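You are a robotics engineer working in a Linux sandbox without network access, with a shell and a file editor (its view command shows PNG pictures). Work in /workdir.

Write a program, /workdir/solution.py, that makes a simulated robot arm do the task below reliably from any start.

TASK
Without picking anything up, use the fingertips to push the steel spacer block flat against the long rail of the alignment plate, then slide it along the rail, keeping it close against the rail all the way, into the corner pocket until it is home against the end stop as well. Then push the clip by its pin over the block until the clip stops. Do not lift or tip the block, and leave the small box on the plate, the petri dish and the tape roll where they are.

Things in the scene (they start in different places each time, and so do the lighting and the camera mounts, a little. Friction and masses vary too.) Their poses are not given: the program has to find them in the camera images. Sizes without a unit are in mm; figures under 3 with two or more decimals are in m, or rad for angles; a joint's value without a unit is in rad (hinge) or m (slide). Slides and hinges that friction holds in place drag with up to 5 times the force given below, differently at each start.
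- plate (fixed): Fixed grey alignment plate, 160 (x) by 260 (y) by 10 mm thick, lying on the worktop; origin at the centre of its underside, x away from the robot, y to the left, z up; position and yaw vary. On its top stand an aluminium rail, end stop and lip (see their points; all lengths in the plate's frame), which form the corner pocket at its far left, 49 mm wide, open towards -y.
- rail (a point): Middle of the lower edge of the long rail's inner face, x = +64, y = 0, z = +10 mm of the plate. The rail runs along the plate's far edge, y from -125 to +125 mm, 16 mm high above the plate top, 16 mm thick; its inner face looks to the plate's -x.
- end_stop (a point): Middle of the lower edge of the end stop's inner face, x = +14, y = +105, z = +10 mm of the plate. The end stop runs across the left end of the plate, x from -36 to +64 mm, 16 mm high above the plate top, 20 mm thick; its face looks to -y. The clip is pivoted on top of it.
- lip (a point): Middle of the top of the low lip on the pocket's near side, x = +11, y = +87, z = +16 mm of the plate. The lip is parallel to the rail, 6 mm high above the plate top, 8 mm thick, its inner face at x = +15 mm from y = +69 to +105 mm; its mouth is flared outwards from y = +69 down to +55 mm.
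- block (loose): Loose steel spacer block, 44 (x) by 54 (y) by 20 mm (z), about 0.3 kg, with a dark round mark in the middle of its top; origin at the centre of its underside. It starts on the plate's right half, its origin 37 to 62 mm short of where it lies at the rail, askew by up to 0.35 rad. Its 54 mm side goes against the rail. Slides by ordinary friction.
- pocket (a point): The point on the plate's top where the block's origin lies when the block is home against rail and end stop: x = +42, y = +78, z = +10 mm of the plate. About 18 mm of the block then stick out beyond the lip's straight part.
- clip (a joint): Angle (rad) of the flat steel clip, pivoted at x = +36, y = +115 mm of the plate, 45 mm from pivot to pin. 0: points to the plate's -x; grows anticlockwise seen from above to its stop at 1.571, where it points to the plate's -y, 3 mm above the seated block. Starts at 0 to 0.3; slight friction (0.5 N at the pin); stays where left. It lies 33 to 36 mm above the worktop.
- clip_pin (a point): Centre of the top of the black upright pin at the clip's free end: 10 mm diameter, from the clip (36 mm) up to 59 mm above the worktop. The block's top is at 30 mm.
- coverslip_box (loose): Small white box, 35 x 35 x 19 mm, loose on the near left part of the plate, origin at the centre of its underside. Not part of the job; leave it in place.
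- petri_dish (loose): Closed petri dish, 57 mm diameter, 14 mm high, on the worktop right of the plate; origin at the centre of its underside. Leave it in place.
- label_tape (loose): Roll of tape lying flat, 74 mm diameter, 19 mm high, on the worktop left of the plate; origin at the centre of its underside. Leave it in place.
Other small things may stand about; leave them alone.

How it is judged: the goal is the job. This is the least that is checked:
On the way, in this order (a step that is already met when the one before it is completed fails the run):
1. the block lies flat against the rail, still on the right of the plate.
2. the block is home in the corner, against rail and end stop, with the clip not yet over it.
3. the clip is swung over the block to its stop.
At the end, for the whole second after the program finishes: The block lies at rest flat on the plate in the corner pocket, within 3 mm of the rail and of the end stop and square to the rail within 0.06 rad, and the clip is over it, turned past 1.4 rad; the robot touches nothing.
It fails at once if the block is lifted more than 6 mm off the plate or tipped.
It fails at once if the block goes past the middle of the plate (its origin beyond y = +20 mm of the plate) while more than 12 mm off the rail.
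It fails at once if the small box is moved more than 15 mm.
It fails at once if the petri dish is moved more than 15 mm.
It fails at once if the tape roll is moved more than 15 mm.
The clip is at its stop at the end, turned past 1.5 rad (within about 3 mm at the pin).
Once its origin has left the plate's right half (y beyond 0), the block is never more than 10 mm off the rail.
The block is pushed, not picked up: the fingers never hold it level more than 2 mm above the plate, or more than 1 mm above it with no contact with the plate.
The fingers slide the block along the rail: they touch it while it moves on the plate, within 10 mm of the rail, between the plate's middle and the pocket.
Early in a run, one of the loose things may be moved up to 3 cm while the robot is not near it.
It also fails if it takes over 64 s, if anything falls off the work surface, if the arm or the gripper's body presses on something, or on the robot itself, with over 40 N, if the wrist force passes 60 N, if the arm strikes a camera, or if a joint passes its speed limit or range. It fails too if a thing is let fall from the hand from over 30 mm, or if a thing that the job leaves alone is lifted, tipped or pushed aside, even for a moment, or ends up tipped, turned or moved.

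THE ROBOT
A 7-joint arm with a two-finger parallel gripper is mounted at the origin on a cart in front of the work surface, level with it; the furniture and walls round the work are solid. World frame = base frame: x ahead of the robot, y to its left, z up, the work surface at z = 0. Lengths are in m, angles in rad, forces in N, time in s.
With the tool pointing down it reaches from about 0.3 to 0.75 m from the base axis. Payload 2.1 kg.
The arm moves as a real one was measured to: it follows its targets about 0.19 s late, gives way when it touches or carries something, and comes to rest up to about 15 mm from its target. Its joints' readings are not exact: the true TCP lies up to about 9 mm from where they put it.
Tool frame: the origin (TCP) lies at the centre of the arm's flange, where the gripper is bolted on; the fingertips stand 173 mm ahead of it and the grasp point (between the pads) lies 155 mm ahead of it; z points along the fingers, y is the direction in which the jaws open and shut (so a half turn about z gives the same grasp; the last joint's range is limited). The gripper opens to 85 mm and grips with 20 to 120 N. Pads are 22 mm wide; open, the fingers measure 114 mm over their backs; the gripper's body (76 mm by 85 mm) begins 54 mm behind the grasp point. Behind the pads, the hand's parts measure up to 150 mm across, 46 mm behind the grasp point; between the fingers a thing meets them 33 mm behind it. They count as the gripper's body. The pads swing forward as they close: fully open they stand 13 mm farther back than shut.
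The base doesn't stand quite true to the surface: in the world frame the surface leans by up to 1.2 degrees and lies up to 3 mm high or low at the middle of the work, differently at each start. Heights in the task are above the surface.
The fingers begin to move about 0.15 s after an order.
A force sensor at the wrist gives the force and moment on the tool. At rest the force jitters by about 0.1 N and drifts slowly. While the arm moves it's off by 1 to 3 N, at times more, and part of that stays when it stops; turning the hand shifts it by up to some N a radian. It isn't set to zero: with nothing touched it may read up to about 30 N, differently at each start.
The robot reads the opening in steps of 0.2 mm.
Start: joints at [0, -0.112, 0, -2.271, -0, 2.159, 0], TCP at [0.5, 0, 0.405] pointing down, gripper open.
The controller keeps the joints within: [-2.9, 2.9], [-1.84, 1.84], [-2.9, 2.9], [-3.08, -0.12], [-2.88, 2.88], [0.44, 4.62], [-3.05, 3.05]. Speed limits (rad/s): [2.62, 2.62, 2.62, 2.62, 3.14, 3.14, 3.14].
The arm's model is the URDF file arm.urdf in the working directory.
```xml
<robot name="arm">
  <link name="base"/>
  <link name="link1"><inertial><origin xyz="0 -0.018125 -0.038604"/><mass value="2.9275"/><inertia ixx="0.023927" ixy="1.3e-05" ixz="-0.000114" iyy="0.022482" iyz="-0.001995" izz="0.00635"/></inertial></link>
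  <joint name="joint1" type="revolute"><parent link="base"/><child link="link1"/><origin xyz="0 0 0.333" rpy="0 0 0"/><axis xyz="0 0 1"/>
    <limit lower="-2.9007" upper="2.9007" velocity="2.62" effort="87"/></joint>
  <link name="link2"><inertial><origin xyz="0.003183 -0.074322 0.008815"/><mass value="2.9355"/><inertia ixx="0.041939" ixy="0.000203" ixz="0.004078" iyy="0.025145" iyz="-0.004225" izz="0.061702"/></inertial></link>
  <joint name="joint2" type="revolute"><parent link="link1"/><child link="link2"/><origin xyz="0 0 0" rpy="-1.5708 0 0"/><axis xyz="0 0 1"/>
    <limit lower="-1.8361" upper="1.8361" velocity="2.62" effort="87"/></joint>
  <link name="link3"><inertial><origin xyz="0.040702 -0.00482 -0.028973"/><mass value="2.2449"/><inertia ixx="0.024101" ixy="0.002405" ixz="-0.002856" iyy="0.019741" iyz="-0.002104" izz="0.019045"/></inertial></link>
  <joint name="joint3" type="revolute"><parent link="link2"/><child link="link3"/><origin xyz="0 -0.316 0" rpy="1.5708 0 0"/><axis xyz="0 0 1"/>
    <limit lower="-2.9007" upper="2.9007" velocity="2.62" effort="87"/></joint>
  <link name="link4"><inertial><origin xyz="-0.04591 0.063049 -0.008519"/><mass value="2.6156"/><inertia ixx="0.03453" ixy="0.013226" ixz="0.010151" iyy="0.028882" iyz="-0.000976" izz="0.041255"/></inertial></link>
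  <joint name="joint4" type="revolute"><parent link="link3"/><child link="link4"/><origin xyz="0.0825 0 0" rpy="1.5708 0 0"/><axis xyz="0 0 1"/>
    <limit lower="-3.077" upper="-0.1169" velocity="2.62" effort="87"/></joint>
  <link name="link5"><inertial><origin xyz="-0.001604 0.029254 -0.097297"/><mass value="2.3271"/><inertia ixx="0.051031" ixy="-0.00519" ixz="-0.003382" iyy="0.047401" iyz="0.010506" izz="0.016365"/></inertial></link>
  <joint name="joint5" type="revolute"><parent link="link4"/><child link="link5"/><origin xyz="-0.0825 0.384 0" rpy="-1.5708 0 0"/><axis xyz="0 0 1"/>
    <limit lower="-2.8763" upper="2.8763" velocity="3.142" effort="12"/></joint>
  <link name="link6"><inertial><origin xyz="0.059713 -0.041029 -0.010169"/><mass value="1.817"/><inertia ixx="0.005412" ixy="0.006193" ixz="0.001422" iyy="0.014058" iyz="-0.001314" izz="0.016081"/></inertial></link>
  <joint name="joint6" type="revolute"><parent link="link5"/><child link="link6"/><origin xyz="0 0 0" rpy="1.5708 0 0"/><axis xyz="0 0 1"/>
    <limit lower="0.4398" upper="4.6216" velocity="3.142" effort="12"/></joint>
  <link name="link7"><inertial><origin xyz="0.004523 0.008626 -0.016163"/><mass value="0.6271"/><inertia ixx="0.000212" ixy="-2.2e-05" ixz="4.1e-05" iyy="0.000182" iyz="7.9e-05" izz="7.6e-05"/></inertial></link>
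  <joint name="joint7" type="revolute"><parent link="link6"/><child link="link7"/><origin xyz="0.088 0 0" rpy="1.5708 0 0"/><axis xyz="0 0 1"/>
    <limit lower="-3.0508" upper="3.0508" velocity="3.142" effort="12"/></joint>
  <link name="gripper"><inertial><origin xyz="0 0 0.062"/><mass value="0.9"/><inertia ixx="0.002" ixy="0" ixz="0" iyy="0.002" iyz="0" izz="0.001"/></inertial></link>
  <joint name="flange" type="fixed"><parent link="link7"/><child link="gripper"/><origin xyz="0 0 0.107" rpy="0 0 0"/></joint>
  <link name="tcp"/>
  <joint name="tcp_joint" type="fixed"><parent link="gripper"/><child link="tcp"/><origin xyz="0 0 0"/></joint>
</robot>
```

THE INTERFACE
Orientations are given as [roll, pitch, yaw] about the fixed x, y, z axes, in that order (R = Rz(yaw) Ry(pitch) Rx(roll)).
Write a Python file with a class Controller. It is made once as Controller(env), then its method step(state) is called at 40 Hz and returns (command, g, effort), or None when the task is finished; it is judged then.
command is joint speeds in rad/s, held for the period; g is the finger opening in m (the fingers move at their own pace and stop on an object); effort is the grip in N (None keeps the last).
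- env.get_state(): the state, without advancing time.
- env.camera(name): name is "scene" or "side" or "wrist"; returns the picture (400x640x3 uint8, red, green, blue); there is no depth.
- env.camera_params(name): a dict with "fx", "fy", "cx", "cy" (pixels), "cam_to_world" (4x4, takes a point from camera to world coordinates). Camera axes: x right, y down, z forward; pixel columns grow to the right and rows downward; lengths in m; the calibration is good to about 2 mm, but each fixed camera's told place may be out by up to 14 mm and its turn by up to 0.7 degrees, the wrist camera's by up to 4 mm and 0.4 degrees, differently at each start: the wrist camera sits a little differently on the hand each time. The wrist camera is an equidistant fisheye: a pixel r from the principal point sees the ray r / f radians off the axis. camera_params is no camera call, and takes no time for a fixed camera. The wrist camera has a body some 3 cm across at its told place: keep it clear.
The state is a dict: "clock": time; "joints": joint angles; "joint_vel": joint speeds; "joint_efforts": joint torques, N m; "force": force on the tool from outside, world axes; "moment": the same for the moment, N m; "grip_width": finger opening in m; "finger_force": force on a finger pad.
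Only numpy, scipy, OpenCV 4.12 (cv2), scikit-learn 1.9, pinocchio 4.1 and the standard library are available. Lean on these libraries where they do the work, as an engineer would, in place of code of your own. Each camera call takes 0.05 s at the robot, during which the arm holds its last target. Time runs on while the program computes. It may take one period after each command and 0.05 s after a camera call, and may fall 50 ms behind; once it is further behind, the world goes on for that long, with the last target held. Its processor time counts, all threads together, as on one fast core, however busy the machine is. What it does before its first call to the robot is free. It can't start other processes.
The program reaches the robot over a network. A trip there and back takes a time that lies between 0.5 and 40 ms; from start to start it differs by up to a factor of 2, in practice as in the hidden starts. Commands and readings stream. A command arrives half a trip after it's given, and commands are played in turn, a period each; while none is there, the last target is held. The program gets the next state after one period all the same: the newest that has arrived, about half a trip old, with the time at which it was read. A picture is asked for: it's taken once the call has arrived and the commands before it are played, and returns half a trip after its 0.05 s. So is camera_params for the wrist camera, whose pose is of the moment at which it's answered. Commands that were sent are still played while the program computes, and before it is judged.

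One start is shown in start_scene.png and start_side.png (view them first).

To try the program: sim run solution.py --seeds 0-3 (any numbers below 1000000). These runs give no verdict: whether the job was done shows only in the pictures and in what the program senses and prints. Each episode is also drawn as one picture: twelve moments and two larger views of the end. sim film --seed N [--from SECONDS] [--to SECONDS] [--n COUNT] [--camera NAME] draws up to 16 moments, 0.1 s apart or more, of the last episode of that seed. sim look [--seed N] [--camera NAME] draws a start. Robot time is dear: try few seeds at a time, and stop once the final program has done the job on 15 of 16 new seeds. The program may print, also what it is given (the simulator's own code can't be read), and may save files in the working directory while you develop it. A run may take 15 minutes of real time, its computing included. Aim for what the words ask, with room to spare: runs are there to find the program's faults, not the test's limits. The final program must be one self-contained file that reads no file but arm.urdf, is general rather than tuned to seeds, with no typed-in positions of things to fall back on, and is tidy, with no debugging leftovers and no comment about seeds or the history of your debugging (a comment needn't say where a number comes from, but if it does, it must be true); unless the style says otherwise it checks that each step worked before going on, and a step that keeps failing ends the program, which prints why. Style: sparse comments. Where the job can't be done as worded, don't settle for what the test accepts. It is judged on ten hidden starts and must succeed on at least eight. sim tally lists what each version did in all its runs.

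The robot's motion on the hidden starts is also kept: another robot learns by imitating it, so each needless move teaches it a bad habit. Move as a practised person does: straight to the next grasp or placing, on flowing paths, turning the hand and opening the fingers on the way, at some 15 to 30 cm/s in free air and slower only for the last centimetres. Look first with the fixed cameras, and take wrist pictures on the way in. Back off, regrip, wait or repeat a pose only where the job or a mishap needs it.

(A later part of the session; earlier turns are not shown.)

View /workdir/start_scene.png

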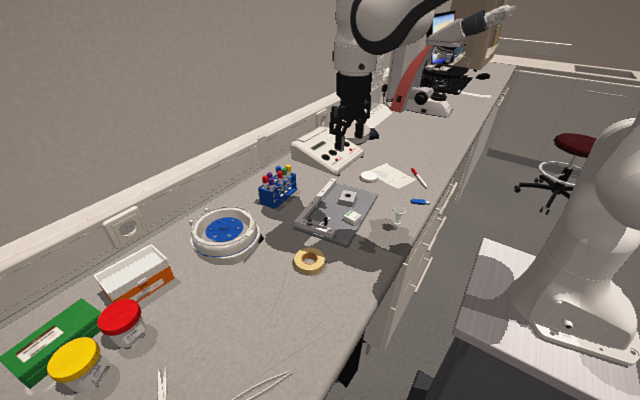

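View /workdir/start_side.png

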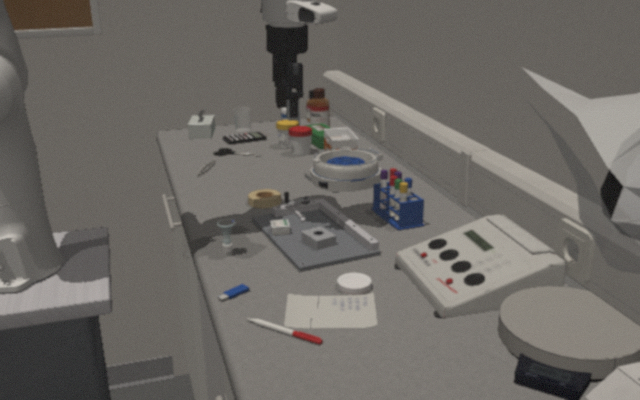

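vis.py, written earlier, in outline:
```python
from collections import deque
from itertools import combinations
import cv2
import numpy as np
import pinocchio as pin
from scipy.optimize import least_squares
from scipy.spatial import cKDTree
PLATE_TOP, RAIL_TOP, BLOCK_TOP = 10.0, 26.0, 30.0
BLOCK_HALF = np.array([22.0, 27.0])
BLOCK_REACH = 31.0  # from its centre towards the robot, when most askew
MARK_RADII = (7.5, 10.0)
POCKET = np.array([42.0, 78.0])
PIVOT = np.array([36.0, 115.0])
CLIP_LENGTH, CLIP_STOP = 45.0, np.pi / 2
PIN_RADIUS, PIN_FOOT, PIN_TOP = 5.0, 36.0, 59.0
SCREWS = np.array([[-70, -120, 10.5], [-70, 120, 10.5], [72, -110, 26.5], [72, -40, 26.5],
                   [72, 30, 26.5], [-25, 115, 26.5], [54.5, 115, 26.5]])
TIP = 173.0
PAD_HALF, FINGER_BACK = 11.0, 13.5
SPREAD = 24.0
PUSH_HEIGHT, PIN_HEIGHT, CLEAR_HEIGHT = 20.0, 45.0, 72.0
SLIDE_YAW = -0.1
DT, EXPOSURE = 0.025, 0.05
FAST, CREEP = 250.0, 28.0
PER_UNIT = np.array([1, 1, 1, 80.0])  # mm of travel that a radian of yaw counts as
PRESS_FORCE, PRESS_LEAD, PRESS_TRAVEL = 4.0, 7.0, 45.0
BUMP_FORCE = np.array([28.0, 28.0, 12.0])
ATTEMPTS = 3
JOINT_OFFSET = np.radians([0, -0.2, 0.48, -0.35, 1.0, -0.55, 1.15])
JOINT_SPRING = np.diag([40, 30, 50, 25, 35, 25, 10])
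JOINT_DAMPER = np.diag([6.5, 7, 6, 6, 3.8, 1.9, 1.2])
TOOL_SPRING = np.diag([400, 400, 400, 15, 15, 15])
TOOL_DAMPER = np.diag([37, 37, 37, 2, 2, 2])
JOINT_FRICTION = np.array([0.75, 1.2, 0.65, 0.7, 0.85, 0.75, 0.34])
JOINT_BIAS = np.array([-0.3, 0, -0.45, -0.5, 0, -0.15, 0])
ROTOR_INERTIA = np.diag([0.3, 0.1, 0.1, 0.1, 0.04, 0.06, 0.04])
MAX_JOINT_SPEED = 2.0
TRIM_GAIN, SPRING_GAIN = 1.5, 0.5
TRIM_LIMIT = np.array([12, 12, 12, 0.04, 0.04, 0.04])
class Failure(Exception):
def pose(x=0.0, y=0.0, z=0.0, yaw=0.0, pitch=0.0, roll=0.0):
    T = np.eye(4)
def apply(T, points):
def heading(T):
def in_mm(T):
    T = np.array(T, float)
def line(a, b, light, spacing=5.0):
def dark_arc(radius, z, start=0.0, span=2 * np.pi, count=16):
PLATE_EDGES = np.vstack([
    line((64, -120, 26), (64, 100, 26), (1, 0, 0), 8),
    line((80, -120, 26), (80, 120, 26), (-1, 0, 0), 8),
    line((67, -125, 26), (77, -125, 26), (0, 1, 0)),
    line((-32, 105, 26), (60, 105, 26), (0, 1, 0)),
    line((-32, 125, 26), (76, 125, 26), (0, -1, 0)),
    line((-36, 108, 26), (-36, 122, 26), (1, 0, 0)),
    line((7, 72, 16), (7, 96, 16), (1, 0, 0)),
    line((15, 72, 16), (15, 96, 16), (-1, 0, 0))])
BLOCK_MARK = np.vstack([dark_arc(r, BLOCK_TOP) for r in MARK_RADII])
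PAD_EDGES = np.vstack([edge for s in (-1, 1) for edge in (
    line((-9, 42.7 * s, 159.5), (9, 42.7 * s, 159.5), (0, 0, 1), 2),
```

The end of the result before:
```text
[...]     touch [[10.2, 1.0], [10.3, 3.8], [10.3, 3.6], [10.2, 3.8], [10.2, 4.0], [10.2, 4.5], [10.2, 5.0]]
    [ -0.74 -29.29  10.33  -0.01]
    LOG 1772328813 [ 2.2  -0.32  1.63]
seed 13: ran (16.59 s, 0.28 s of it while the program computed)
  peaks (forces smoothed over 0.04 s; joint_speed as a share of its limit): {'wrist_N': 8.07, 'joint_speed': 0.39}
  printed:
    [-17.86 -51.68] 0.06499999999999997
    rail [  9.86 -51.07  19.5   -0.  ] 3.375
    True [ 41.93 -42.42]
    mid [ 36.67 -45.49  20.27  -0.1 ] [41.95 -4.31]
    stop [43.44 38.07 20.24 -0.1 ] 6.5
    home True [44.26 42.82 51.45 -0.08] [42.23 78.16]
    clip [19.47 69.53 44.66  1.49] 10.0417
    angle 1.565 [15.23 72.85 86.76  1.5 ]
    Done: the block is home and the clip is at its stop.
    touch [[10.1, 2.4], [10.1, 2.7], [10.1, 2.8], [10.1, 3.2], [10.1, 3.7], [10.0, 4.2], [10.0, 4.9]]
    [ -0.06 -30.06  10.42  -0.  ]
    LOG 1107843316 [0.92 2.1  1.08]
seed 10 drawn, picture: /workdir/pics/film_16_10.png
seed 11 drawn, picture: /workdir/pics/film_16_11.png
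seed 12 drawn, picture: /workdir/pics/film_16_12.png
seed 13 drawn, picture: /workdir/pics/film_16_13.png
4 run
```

```bash
cd /workdir; mkdir -p looks; time (for s in $(seq 100 149); do for c in wrist scene side; do f=$(sim look --seed $s --camera $c | awk '{print $2}'); mv $f looks/${s}_$c.png; done; done)
cat > t5.py <<'E'
import pickle,glob,time
from vis import *
np.set_printoptions(precision=1,suppress=True,linewidth=170)
m=pin.buildModelFromUrdf('arm.urdf');d=m.createData();f=m.getFrameId('tcp')
def fk(q): pin.framesForwardKinematics(m,d,q); return in_mm(d.oMf[f].homogeneous)
L,P=pickle.load(open(f'data/s0.pkl','rb'));q=P[0]['st'][2]['joints'];o=[]
for s in range(100,150):
    V=[View(cv2.imread(f'looks/{s}_{p["n"]}.png')[...,::-1].copy(),p['p'],in_mm(p['p']['cam_to_world']),p['n']=='wrist') for p in P[:3]]
    v=V[0];mount=calibrate_mount(v,fk(q));dm=(mount-np.linalg.inv(fk(q))@v.pose)[:3,3]
    sh0=fit(v,v.pose@np.linalg.inv(mount),PAD_EDGES,(1,1,1),(1.5,))[1];v.pose=fk(q+JOINT_OFFSET)@mount
    pl=find_plate(V[1:],v)
    if pl is None: print(s,'NO PLATE');continue
    sh=fit(v,pl,PLATE_EDGES,(1,1,1),(1.5,),SCREWS)[1];b=find_block(v,pl,(0,-65),65);c=find_clip(v,pl)
    print(s,dm,round(sh0,2),pl[:3,3],np.degrees(pin.rpy.matrixToRpy(pl[:3,:3])),round(sh,2),b,c and round(c,2))
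    g=np.stack(np.meshgrid(np.arange(-90,90,1.2),np.arange(-140,150,1.2),30,indexing='ij'),-1)[:,:,0];im=cv2.cvtColor(v.sample(v.project(pl,g)).astype('u1'),cv2.COLOR_GRAY2BGR)
    if b is not None: cv2.circle(im,(round((b[1]+140)/1.2),round((b[0]+90)/1.2)),2,(0,255,0),-1)
    o.append(im)
while len(o)%8:o.append(o[0]*0)
cv2.imwrite('m.png',np.vstack([np.hstack(o[i:i+8]) for i in range(0,len(o),8)]))
E
python3 t5.py
```

View /workdir/m.png

```bash
cd /workdir; sim film --seed 13 --from 1.5 --to 11 --n 16 --camera wrist
```

```text
100 [-1.7 -0.2 -0.2] 0.94 [519.2  29.1   0.7] [0.1 1.  5.8] 0.91 [ -9.9 -68.1] 0.26
101 [-0.7 -0.   0.6] 1.0 [548.  -16.2  -0.5] [-0.5 -0.8  3. ] 0.87 [-12.7 -52.3] 0.16
102 [ 2.1 -0.8 -4.2] 0.95 [512.1   4.6  -1.2] [ 0.5  0.1 -5.4] 0.91 [ -2.8 -66.2] 0.28
103 [-0.7  1.8 -0.7] 0.97 [519.9 -28.5  -1.9] [-0.2 -0.3 10.6] 0.97 [  1.5 -76.9] 0.06
104 [-1.  -1.2  0.4] 1.0 [542.3  14.4   0. ] [  0.3   0.7 -10.5] 0.93 [-10.6 -57.4] 0.17
105 [ 1.7  3.1 -0.2] 0.97 [533.4  40.1   3.2] [-0.1  0.6  0.6] 0.9 [ -9.7 -73.8] 0.22
106 [1.1 0.3 0. ] 0.87 [549.1 -46.2   0.2] [-0.  -0.4 -1. ] 0.9 [  4.2 -76.2] 0.02
107 [ 0.7  0.7 -2.6] 0.97 [533.4  -6.7   0.8] [-0.6  0.8  7.1] 0.85 [ -7.6 -78.1] 0.08
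108 [-2.2 -0.4 -2.8] 0.96 [542.9   8.1   3.3] [ 0.4 -0.5 -4.1] 0.93 [-14.  -77.7] 0.02
109 [ 1.8  3.7 -0.4] 0.96 [528.5  27.9   3.4] [-0.6 -0.1 -4.5] 0.92 [ -5. -74.] 0.16
110 [-1.4 -0.2  1.1] 0.94 [545.9  -2.6   1.5] [ 0.2 -0.5  0.4] 0.9 [-14.  -53.8] 0.24
111 [-0.3  0.5 -0.5] 0.96 [511.3 -34.    3.6] [-0.6  0.6  4.9] 0.86 [ -0.7 -76.9] 0.26
112 [ 1.5  1.9 -0. ] 0.97 [509.7  27.1  -2.3] [ -0.4  -0.4 -13.4] 0.92 [-18.  -65.1] 0.04
113 [ 4.3  0.3 -0.6] 0.96 [508.4 -33.7   2.3] [0.5 0.2 3.5] 0.94 [ -8.2 -50.2] 0.26
114 [-0.8 -0.2 -3. ] 0.9 [537.  -36.3   0.1] [-0.7  0.1  6.2] 0.95 [ -5.1 -60.7] 0.14
115 [ 2.  -0.3 -5.4] 0.95 [534.9   5.   -0.1] [-0.3  1.   9.4] 0.88 [-19.9 -76.4] 0.06
116 [ 3.9 -2.1 -2. ] 0.95 [511.3  30.2   3.3] [ 0.   0.1 13. ] 0.94 [ -7.  -61.9] 0.23
117 [ 2.   0.  -4.6] 0.91 [544.1 -33.7   0.7] [ 0.7  0.4 -3.8] 0.87 [ -6.9 -71.1] 0.28
118 [ 1.2 -1.2 -1.9] 0.96 [547.7  36.    0.3] [ 0.3 -0.  -8. ] 0.83 [ -6.8 -79.1] 0.3
119 [-2.9  1.   1.3] 0.96 [548.9  17.7   0.8] [  0.5  -0.  -10. ] 0.94 [ -1.  -79.2] 0.16
120 [ 1.2 -2.  -2. ] 0.96 [542.6 -43.7  -1.6] [-0.6  0.7  4.5] 0.91 [ -5.  -63.4] 0.04
121 [3.3 2.3 0.4] 0.99 [533.2 -22.1   1. ] [0.4 0.5 2.8] 0.93 [ -4.9 -56.2] 0.2
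122 [-0.6  0.6 -3.2] 0.94 [541.7 -33.4   1.6] [-0.3  0.2 -8.1] 0.93 [  0.7 -64.9] 0.18
123 [ 0.3 -0.6  0.6] 0.99 [535.4 -44.    3. ] [ 0.2  0.8 -8.7] 0.95 [-15.2 -55.9] 0.06
124 [-1.8 -0.1 -2.1] 1.0 [538.7  21.9  -0.1] [0.2 1.  7.3] 0.88 [ -2.8 -52. ] 0.29
125 [ 1.1  1.3 -0.3] 0.97 [543.6  -4.9   0.3] [ 0.1 -0.2 -9.1] 0.94 [-17.3 -56.5] 0.08
126 [ 0.  -1.6 -1. ] 1.0 [504.   36.9   0.4] [-0.6  0.6 14.2] 0.95 [-16.8 -77.1] 0.1
127 [-0.6 -1.3 -2.8] 0.97 [507.1 -31.5  -1.2] [-0.3 -0.2 12. ] 0.94 [-12.  -62.4] 0.02
128 [ 3.5  2.2 -1. ] 0.96 [534.2  -7.   -0.2] [ 0.2  0.6 -2.6] 0.84 [-17.7 -62.2] 0.29
129 [-0.8 -1.8 -2.1] 0.99 [523.4 -28.1   1.7] [-0.3 -0.9 11.3] 0.94 [ -0.5 -56.6] 0.11
130 [-1.1  3.  -1.2] 0.99 [525.3 -41.5   2.4] [ 0.3  0.2 -2.3] 0.98 [ -1.1 -66.5] 0.0
131 [ 2.3 -1.9 -2. ] 0.96 [539.4  26.2  -0.3] [-0.3  0.7  9.2] 0.89 [ -4.2 -56.9] 0.16
132 [1.2 1.4 0.4] 0.95 [511.9  22.9   2.8] [-0.4  0.  11.2] 0.91 [  0.9 -61.7] 0.22
133 [ 3.3 -0.1  0.1] 0.96 [547.2  -2.8   0.4] [-0.4  0.3  2.4] 0.87 [ -4.7 -72.9] 0.26
134 [ 2.7 -2.6 -2.8] 0.96 [548.3  -3.   -1.7] [0.6 0.8 8.2] 0.81 [-12.3 -56.2] 0.08
135 [-0.3 -1.3 -4.6] 0.94 [530.2 -24.    0.9] [-0.7  0.8 14.4] 0.86 [-13.7 -74.3] 0.14
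136 [ 1.7 -3.3 -2.8] 0.99 [510.7 -43.4  -0.3] [ 0.2  0.3 -3.5] 0.85 [  1.3 -65. ] 0.29
137 [ 4.4  1.4 -1.6] 0.97 [542.6 -23.6   0.1] [-0.3 -0.1  3.9] 0.87 [ -7.9 -65.7] 0.23
138 [ 2.3 -4.8 -0.9] 0.99 [530.   20.4  -1.4] [-0.7  0.6 12.6] 0.8 [  2.  -62.4] 0.12
139 [-1.  -1.1  0.9] 0.99 [523.6   4.8   2.5] [  0.5   1.1 -11.8] 0.88 [  3.9 -77.3] 0.0
140 [ 1.1 -1.3  0.3] 0.99 [534.4   6.9   0.5] [-0.5  0.4 -7.6] 0.93 [ -4.6 -63.1] 0.23
141 [-1.   0.8  1.9] 0.99 [538.9  41.1   4.2] [ 0.2  0.3 -8.9] 0.96 [ -6.6 -62. ] 0.11
142 [-1.5  1.  -0. ] 0.95 [506.7 -40.1  -0.5] [ 0.5  0.6 13.4] 0.84 [ -0.8 -53. ] 0.23
143 [-0.2  0.4 -3.6] 0.95 [524.1  38.8   0.2] [ 0.4 -0.3  4.6] 0.9 [ -2.1 -53.9] 0.17
144 [ 1.2 -1.  -5. ] 0.87 [539.7 -42.4   2.4] [  0.2   0.2 -11.7] 0.92 [-11.9 -78.3] 0.23
145 [-0.7  0.4  2.3] 0.99 [533.1 -24.9   0.6] [-0.6 -0.5 -8. ] 0.94 [  2.2 -60. ] 0.2
146 [-1.3  3.5 -0.7] 0.97 [541.2 -13.5   0.7] [-0.5  0.5 -4.4] 0.93 [  2.8 -75.3] 0.12
147 [ 0.5  0.4 -4.1] 0.99 [549.6  21.3   1.3] [-0.2 -0.3  1.7] 0.82 [ -0.6 -71.7] 0.2
148 [ 3.2 -0.5 -0.2] 0.96 [533.2   0.1   1.6] [0.6 0.3 4.9] 0.88 [-10.2 -51.9] 0.1
149 [ 0.7 -1.5  2.4] 0.95 [509.6 -25.4  -2.2] [0.3 0.1 7. ] 0.94 [ -8.7 -74.4] 0.22

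real	7m48.442s
user	0m7.769s
sys	0m2.311s
```

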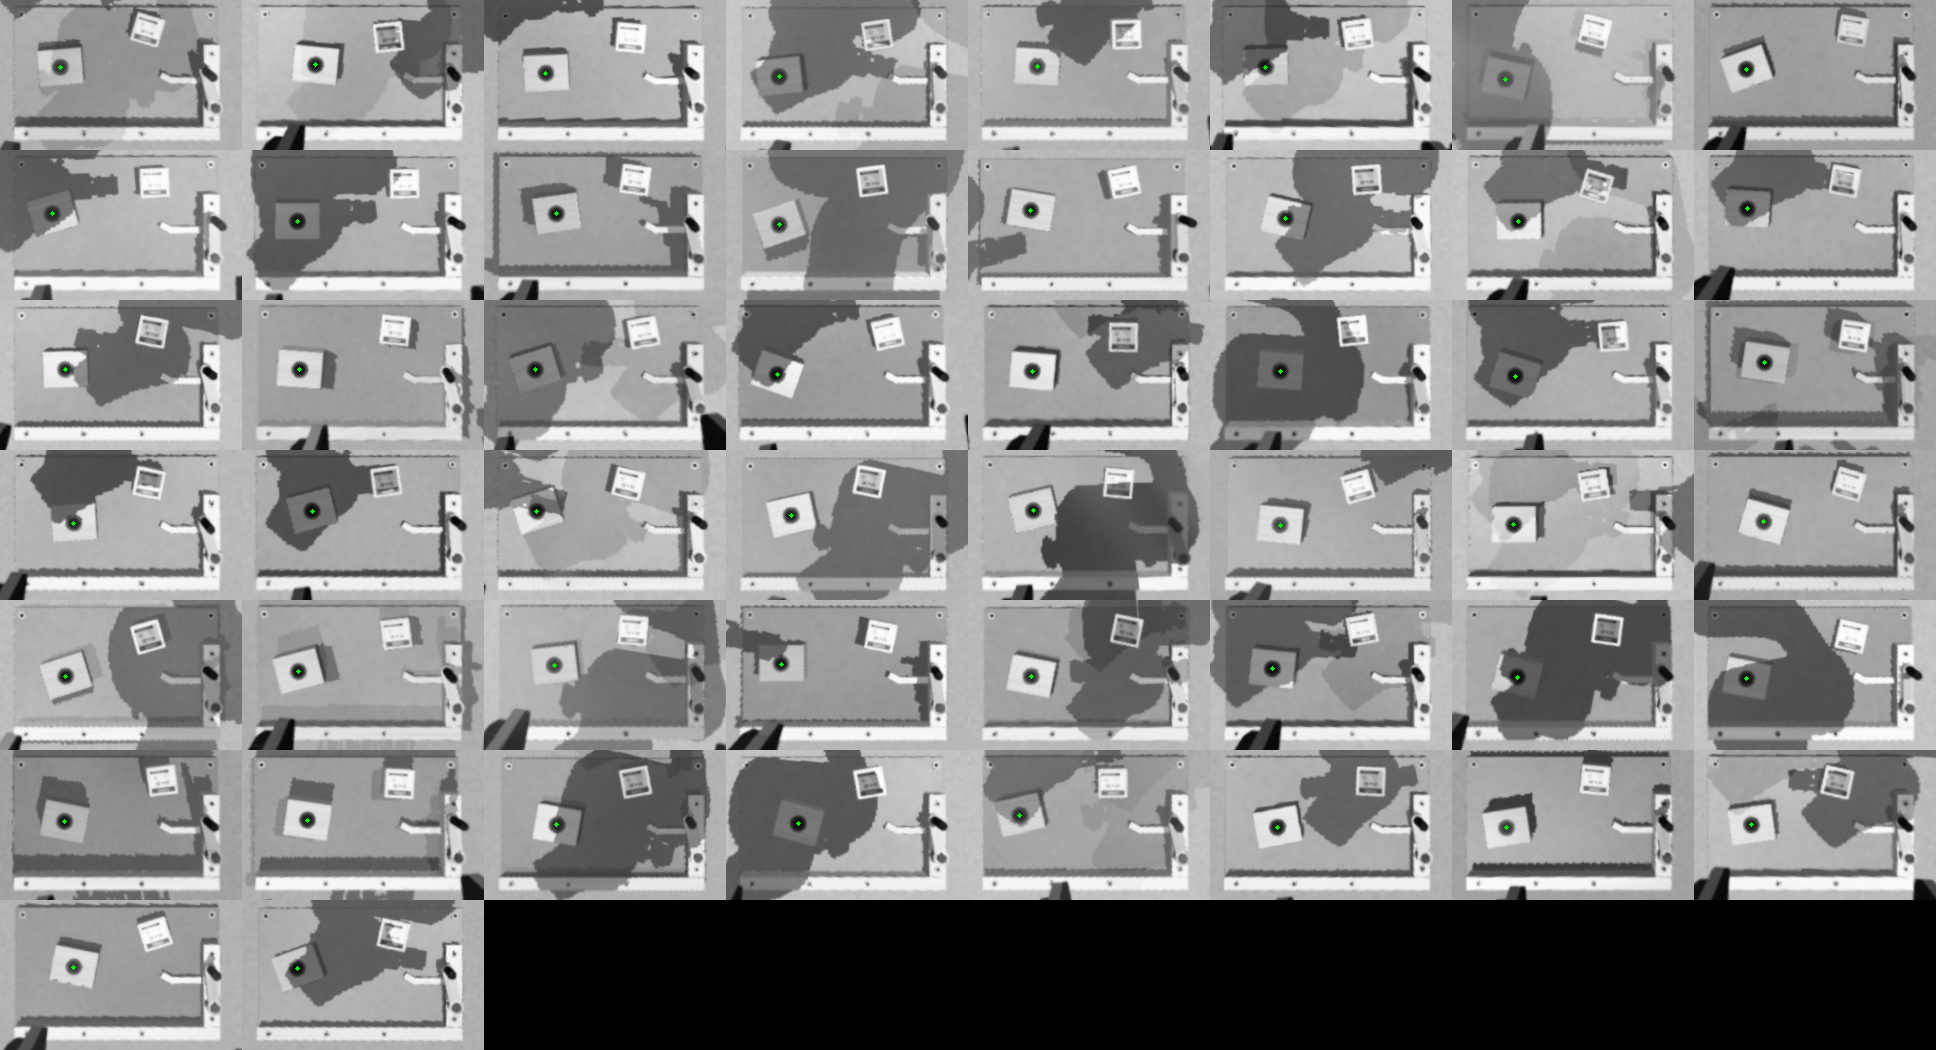

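```text
picture: /workdir/pics/part_0_13.png
```

View /workdir/pics/part_0_13.png

```bash
cd /workdir; cat > plot.py <<'E'
import pickle,sys,numpy as np,cv2
rows=[]
for s in sys.argv[1:]:
    L,P,first,mount=pickle.load(open(f'data/run{s}.pkl','rb'));L=[l for l in L[:-1] if l['st']['clock']<11.3]
    print(s,[(round(p['t'],1),p['block'].round(0).tolist()) for p in P[3:5]])
    t=np.array([l['st']['clock'] for l in L]);X=np.array([l['tips'] for l in L]);im=np.full((400,1700,3),255,'u1')
    pl=lambda x,y,c:cv2.polylines(im,[np.c_[x,y].astype('i4')],0,c,1,cv2.LINE_AA)
    pl((X[:,1]+150)*1.8,(X[:,0]+90)*2.4,(255,0,0));pl((X[:,1]+150)*1.8,400-X[:,2]*1.6,(0,150,0))
    v=np.linalg.norm(np.diff(X[:,:3],axis=0),axis=1)/np.maximum(np.diff(t),.01)
    pl(560+t[1:]*100,390-v,(0,0,0));pl(560+t*100,390-np.abs([l['cmd'] for l in L]).max(1)*150,(0,0,255));rows.append(im)
cv2.imwrite('m.png',np.vstack(rows))
E
python3 plot.py 10 11 13
```

View /workdir/m.png

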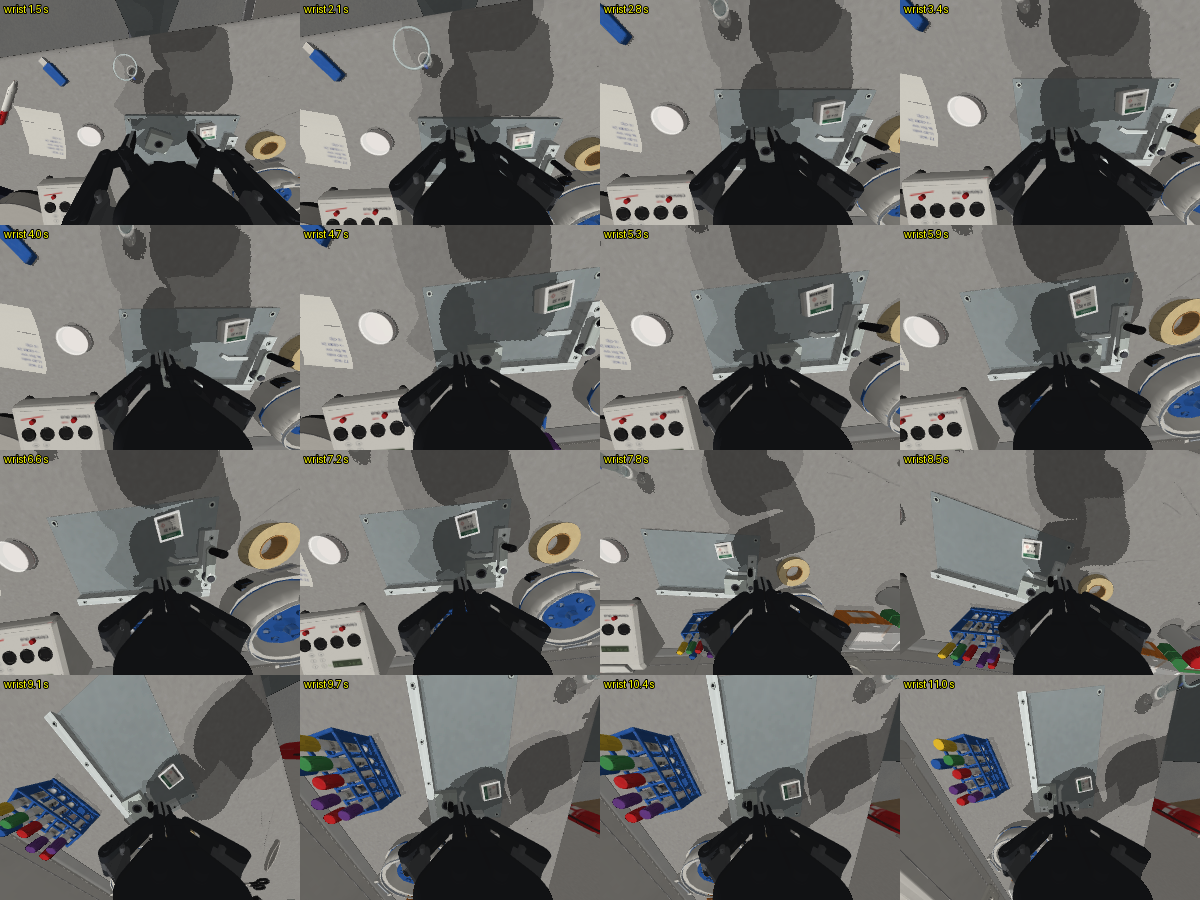

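```text
10 [(1.4, [-7.0, -76.0]), (3.5, [42.0, -76.0])]
11 [(1.4, [-16.0, -52.0]), (3.7, [44.0, -53.0])]
13 [(1.4, [-18.0, -52.0]), (3.7, [43.0, -52.0])]
```

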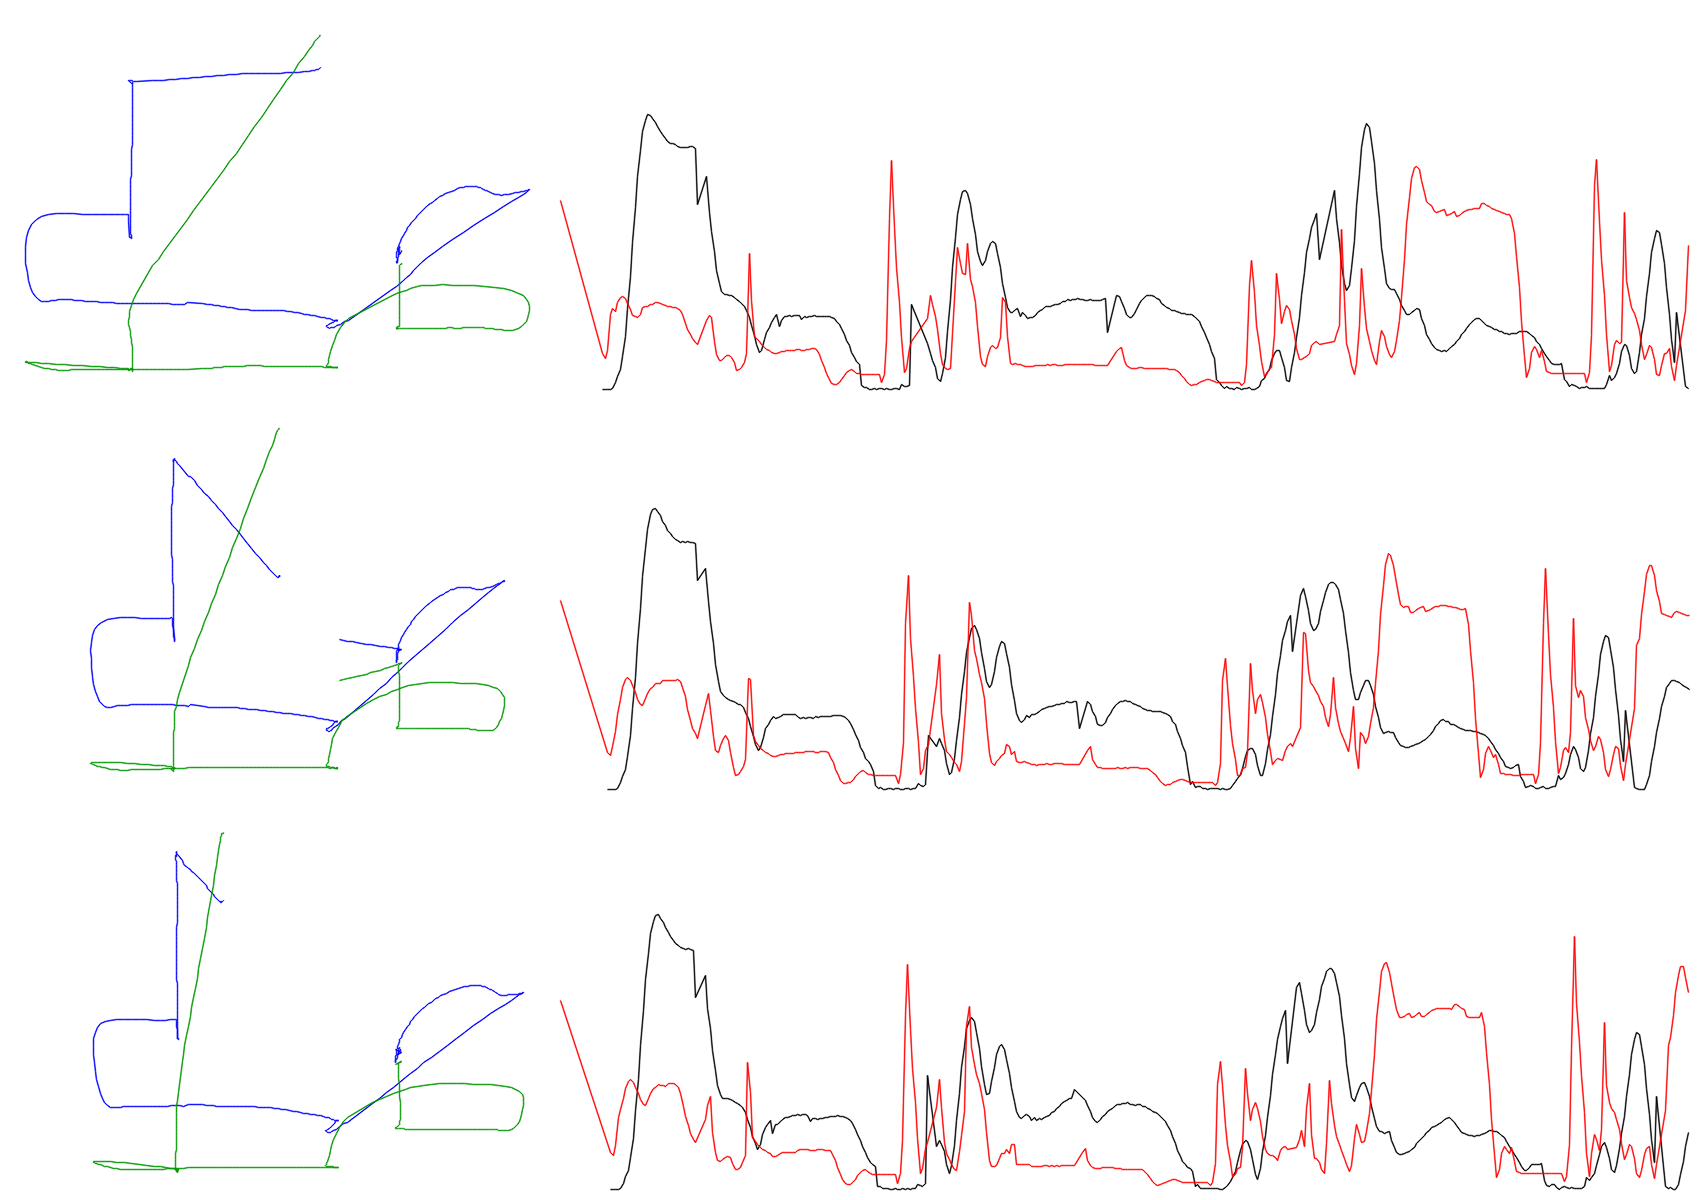

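```bash
cd /workdir; cat > t6.py <<'E'
import pickle
from vis import *
L,P=pickle.load(open(f'data/s0.pkl','rb'));o=[]
for s in(135,106,142):
  p=P[0];v=View(cv2.imread(f'looks/{s}_wrist.png')[...,::-1].copy(),p['p'],in_mm(p['p']['cam_to_world']),True)
  g=np.stack(np.meshgrid(np.arange(300,800,.8),np.arange(-320,160,.8),20,indexing='ij'),-1)[:,:,0];im=cv2.cvtColor(v.sample(v.project(np.eye(4),g)).astype('u1'),cv2.COLOR_GRAY2BGR)
  for yaw in(-.26,0,.26):
    for py in(-47,47):
      T=pose(550,py,0,yaw)
      pts=apply(T,np.array([[-12,-160,0],[47,-160,0],[47,-130,0.]]));cv2.polylines(im,[np.c_[(pts[:,1]+320)/.8,(pts[:,0]-300)/.8].astype('i4')],0,(0,0,255))
      T=pose(503,py,0,yaw);pts=apply(T,np.array([[-80,-100,0],[-80,-30,0.]]));cv2.polylines(im,[np.c_[(pts[:,1]+320)/.8,(pts[:,0]-300)/.8].astype('i4')],0,(255,0,0))
  o.append(im)
cv2.imwrite('m.png',np.hstack(o))
E
python3 t6.py
```

View /workdir/m.png

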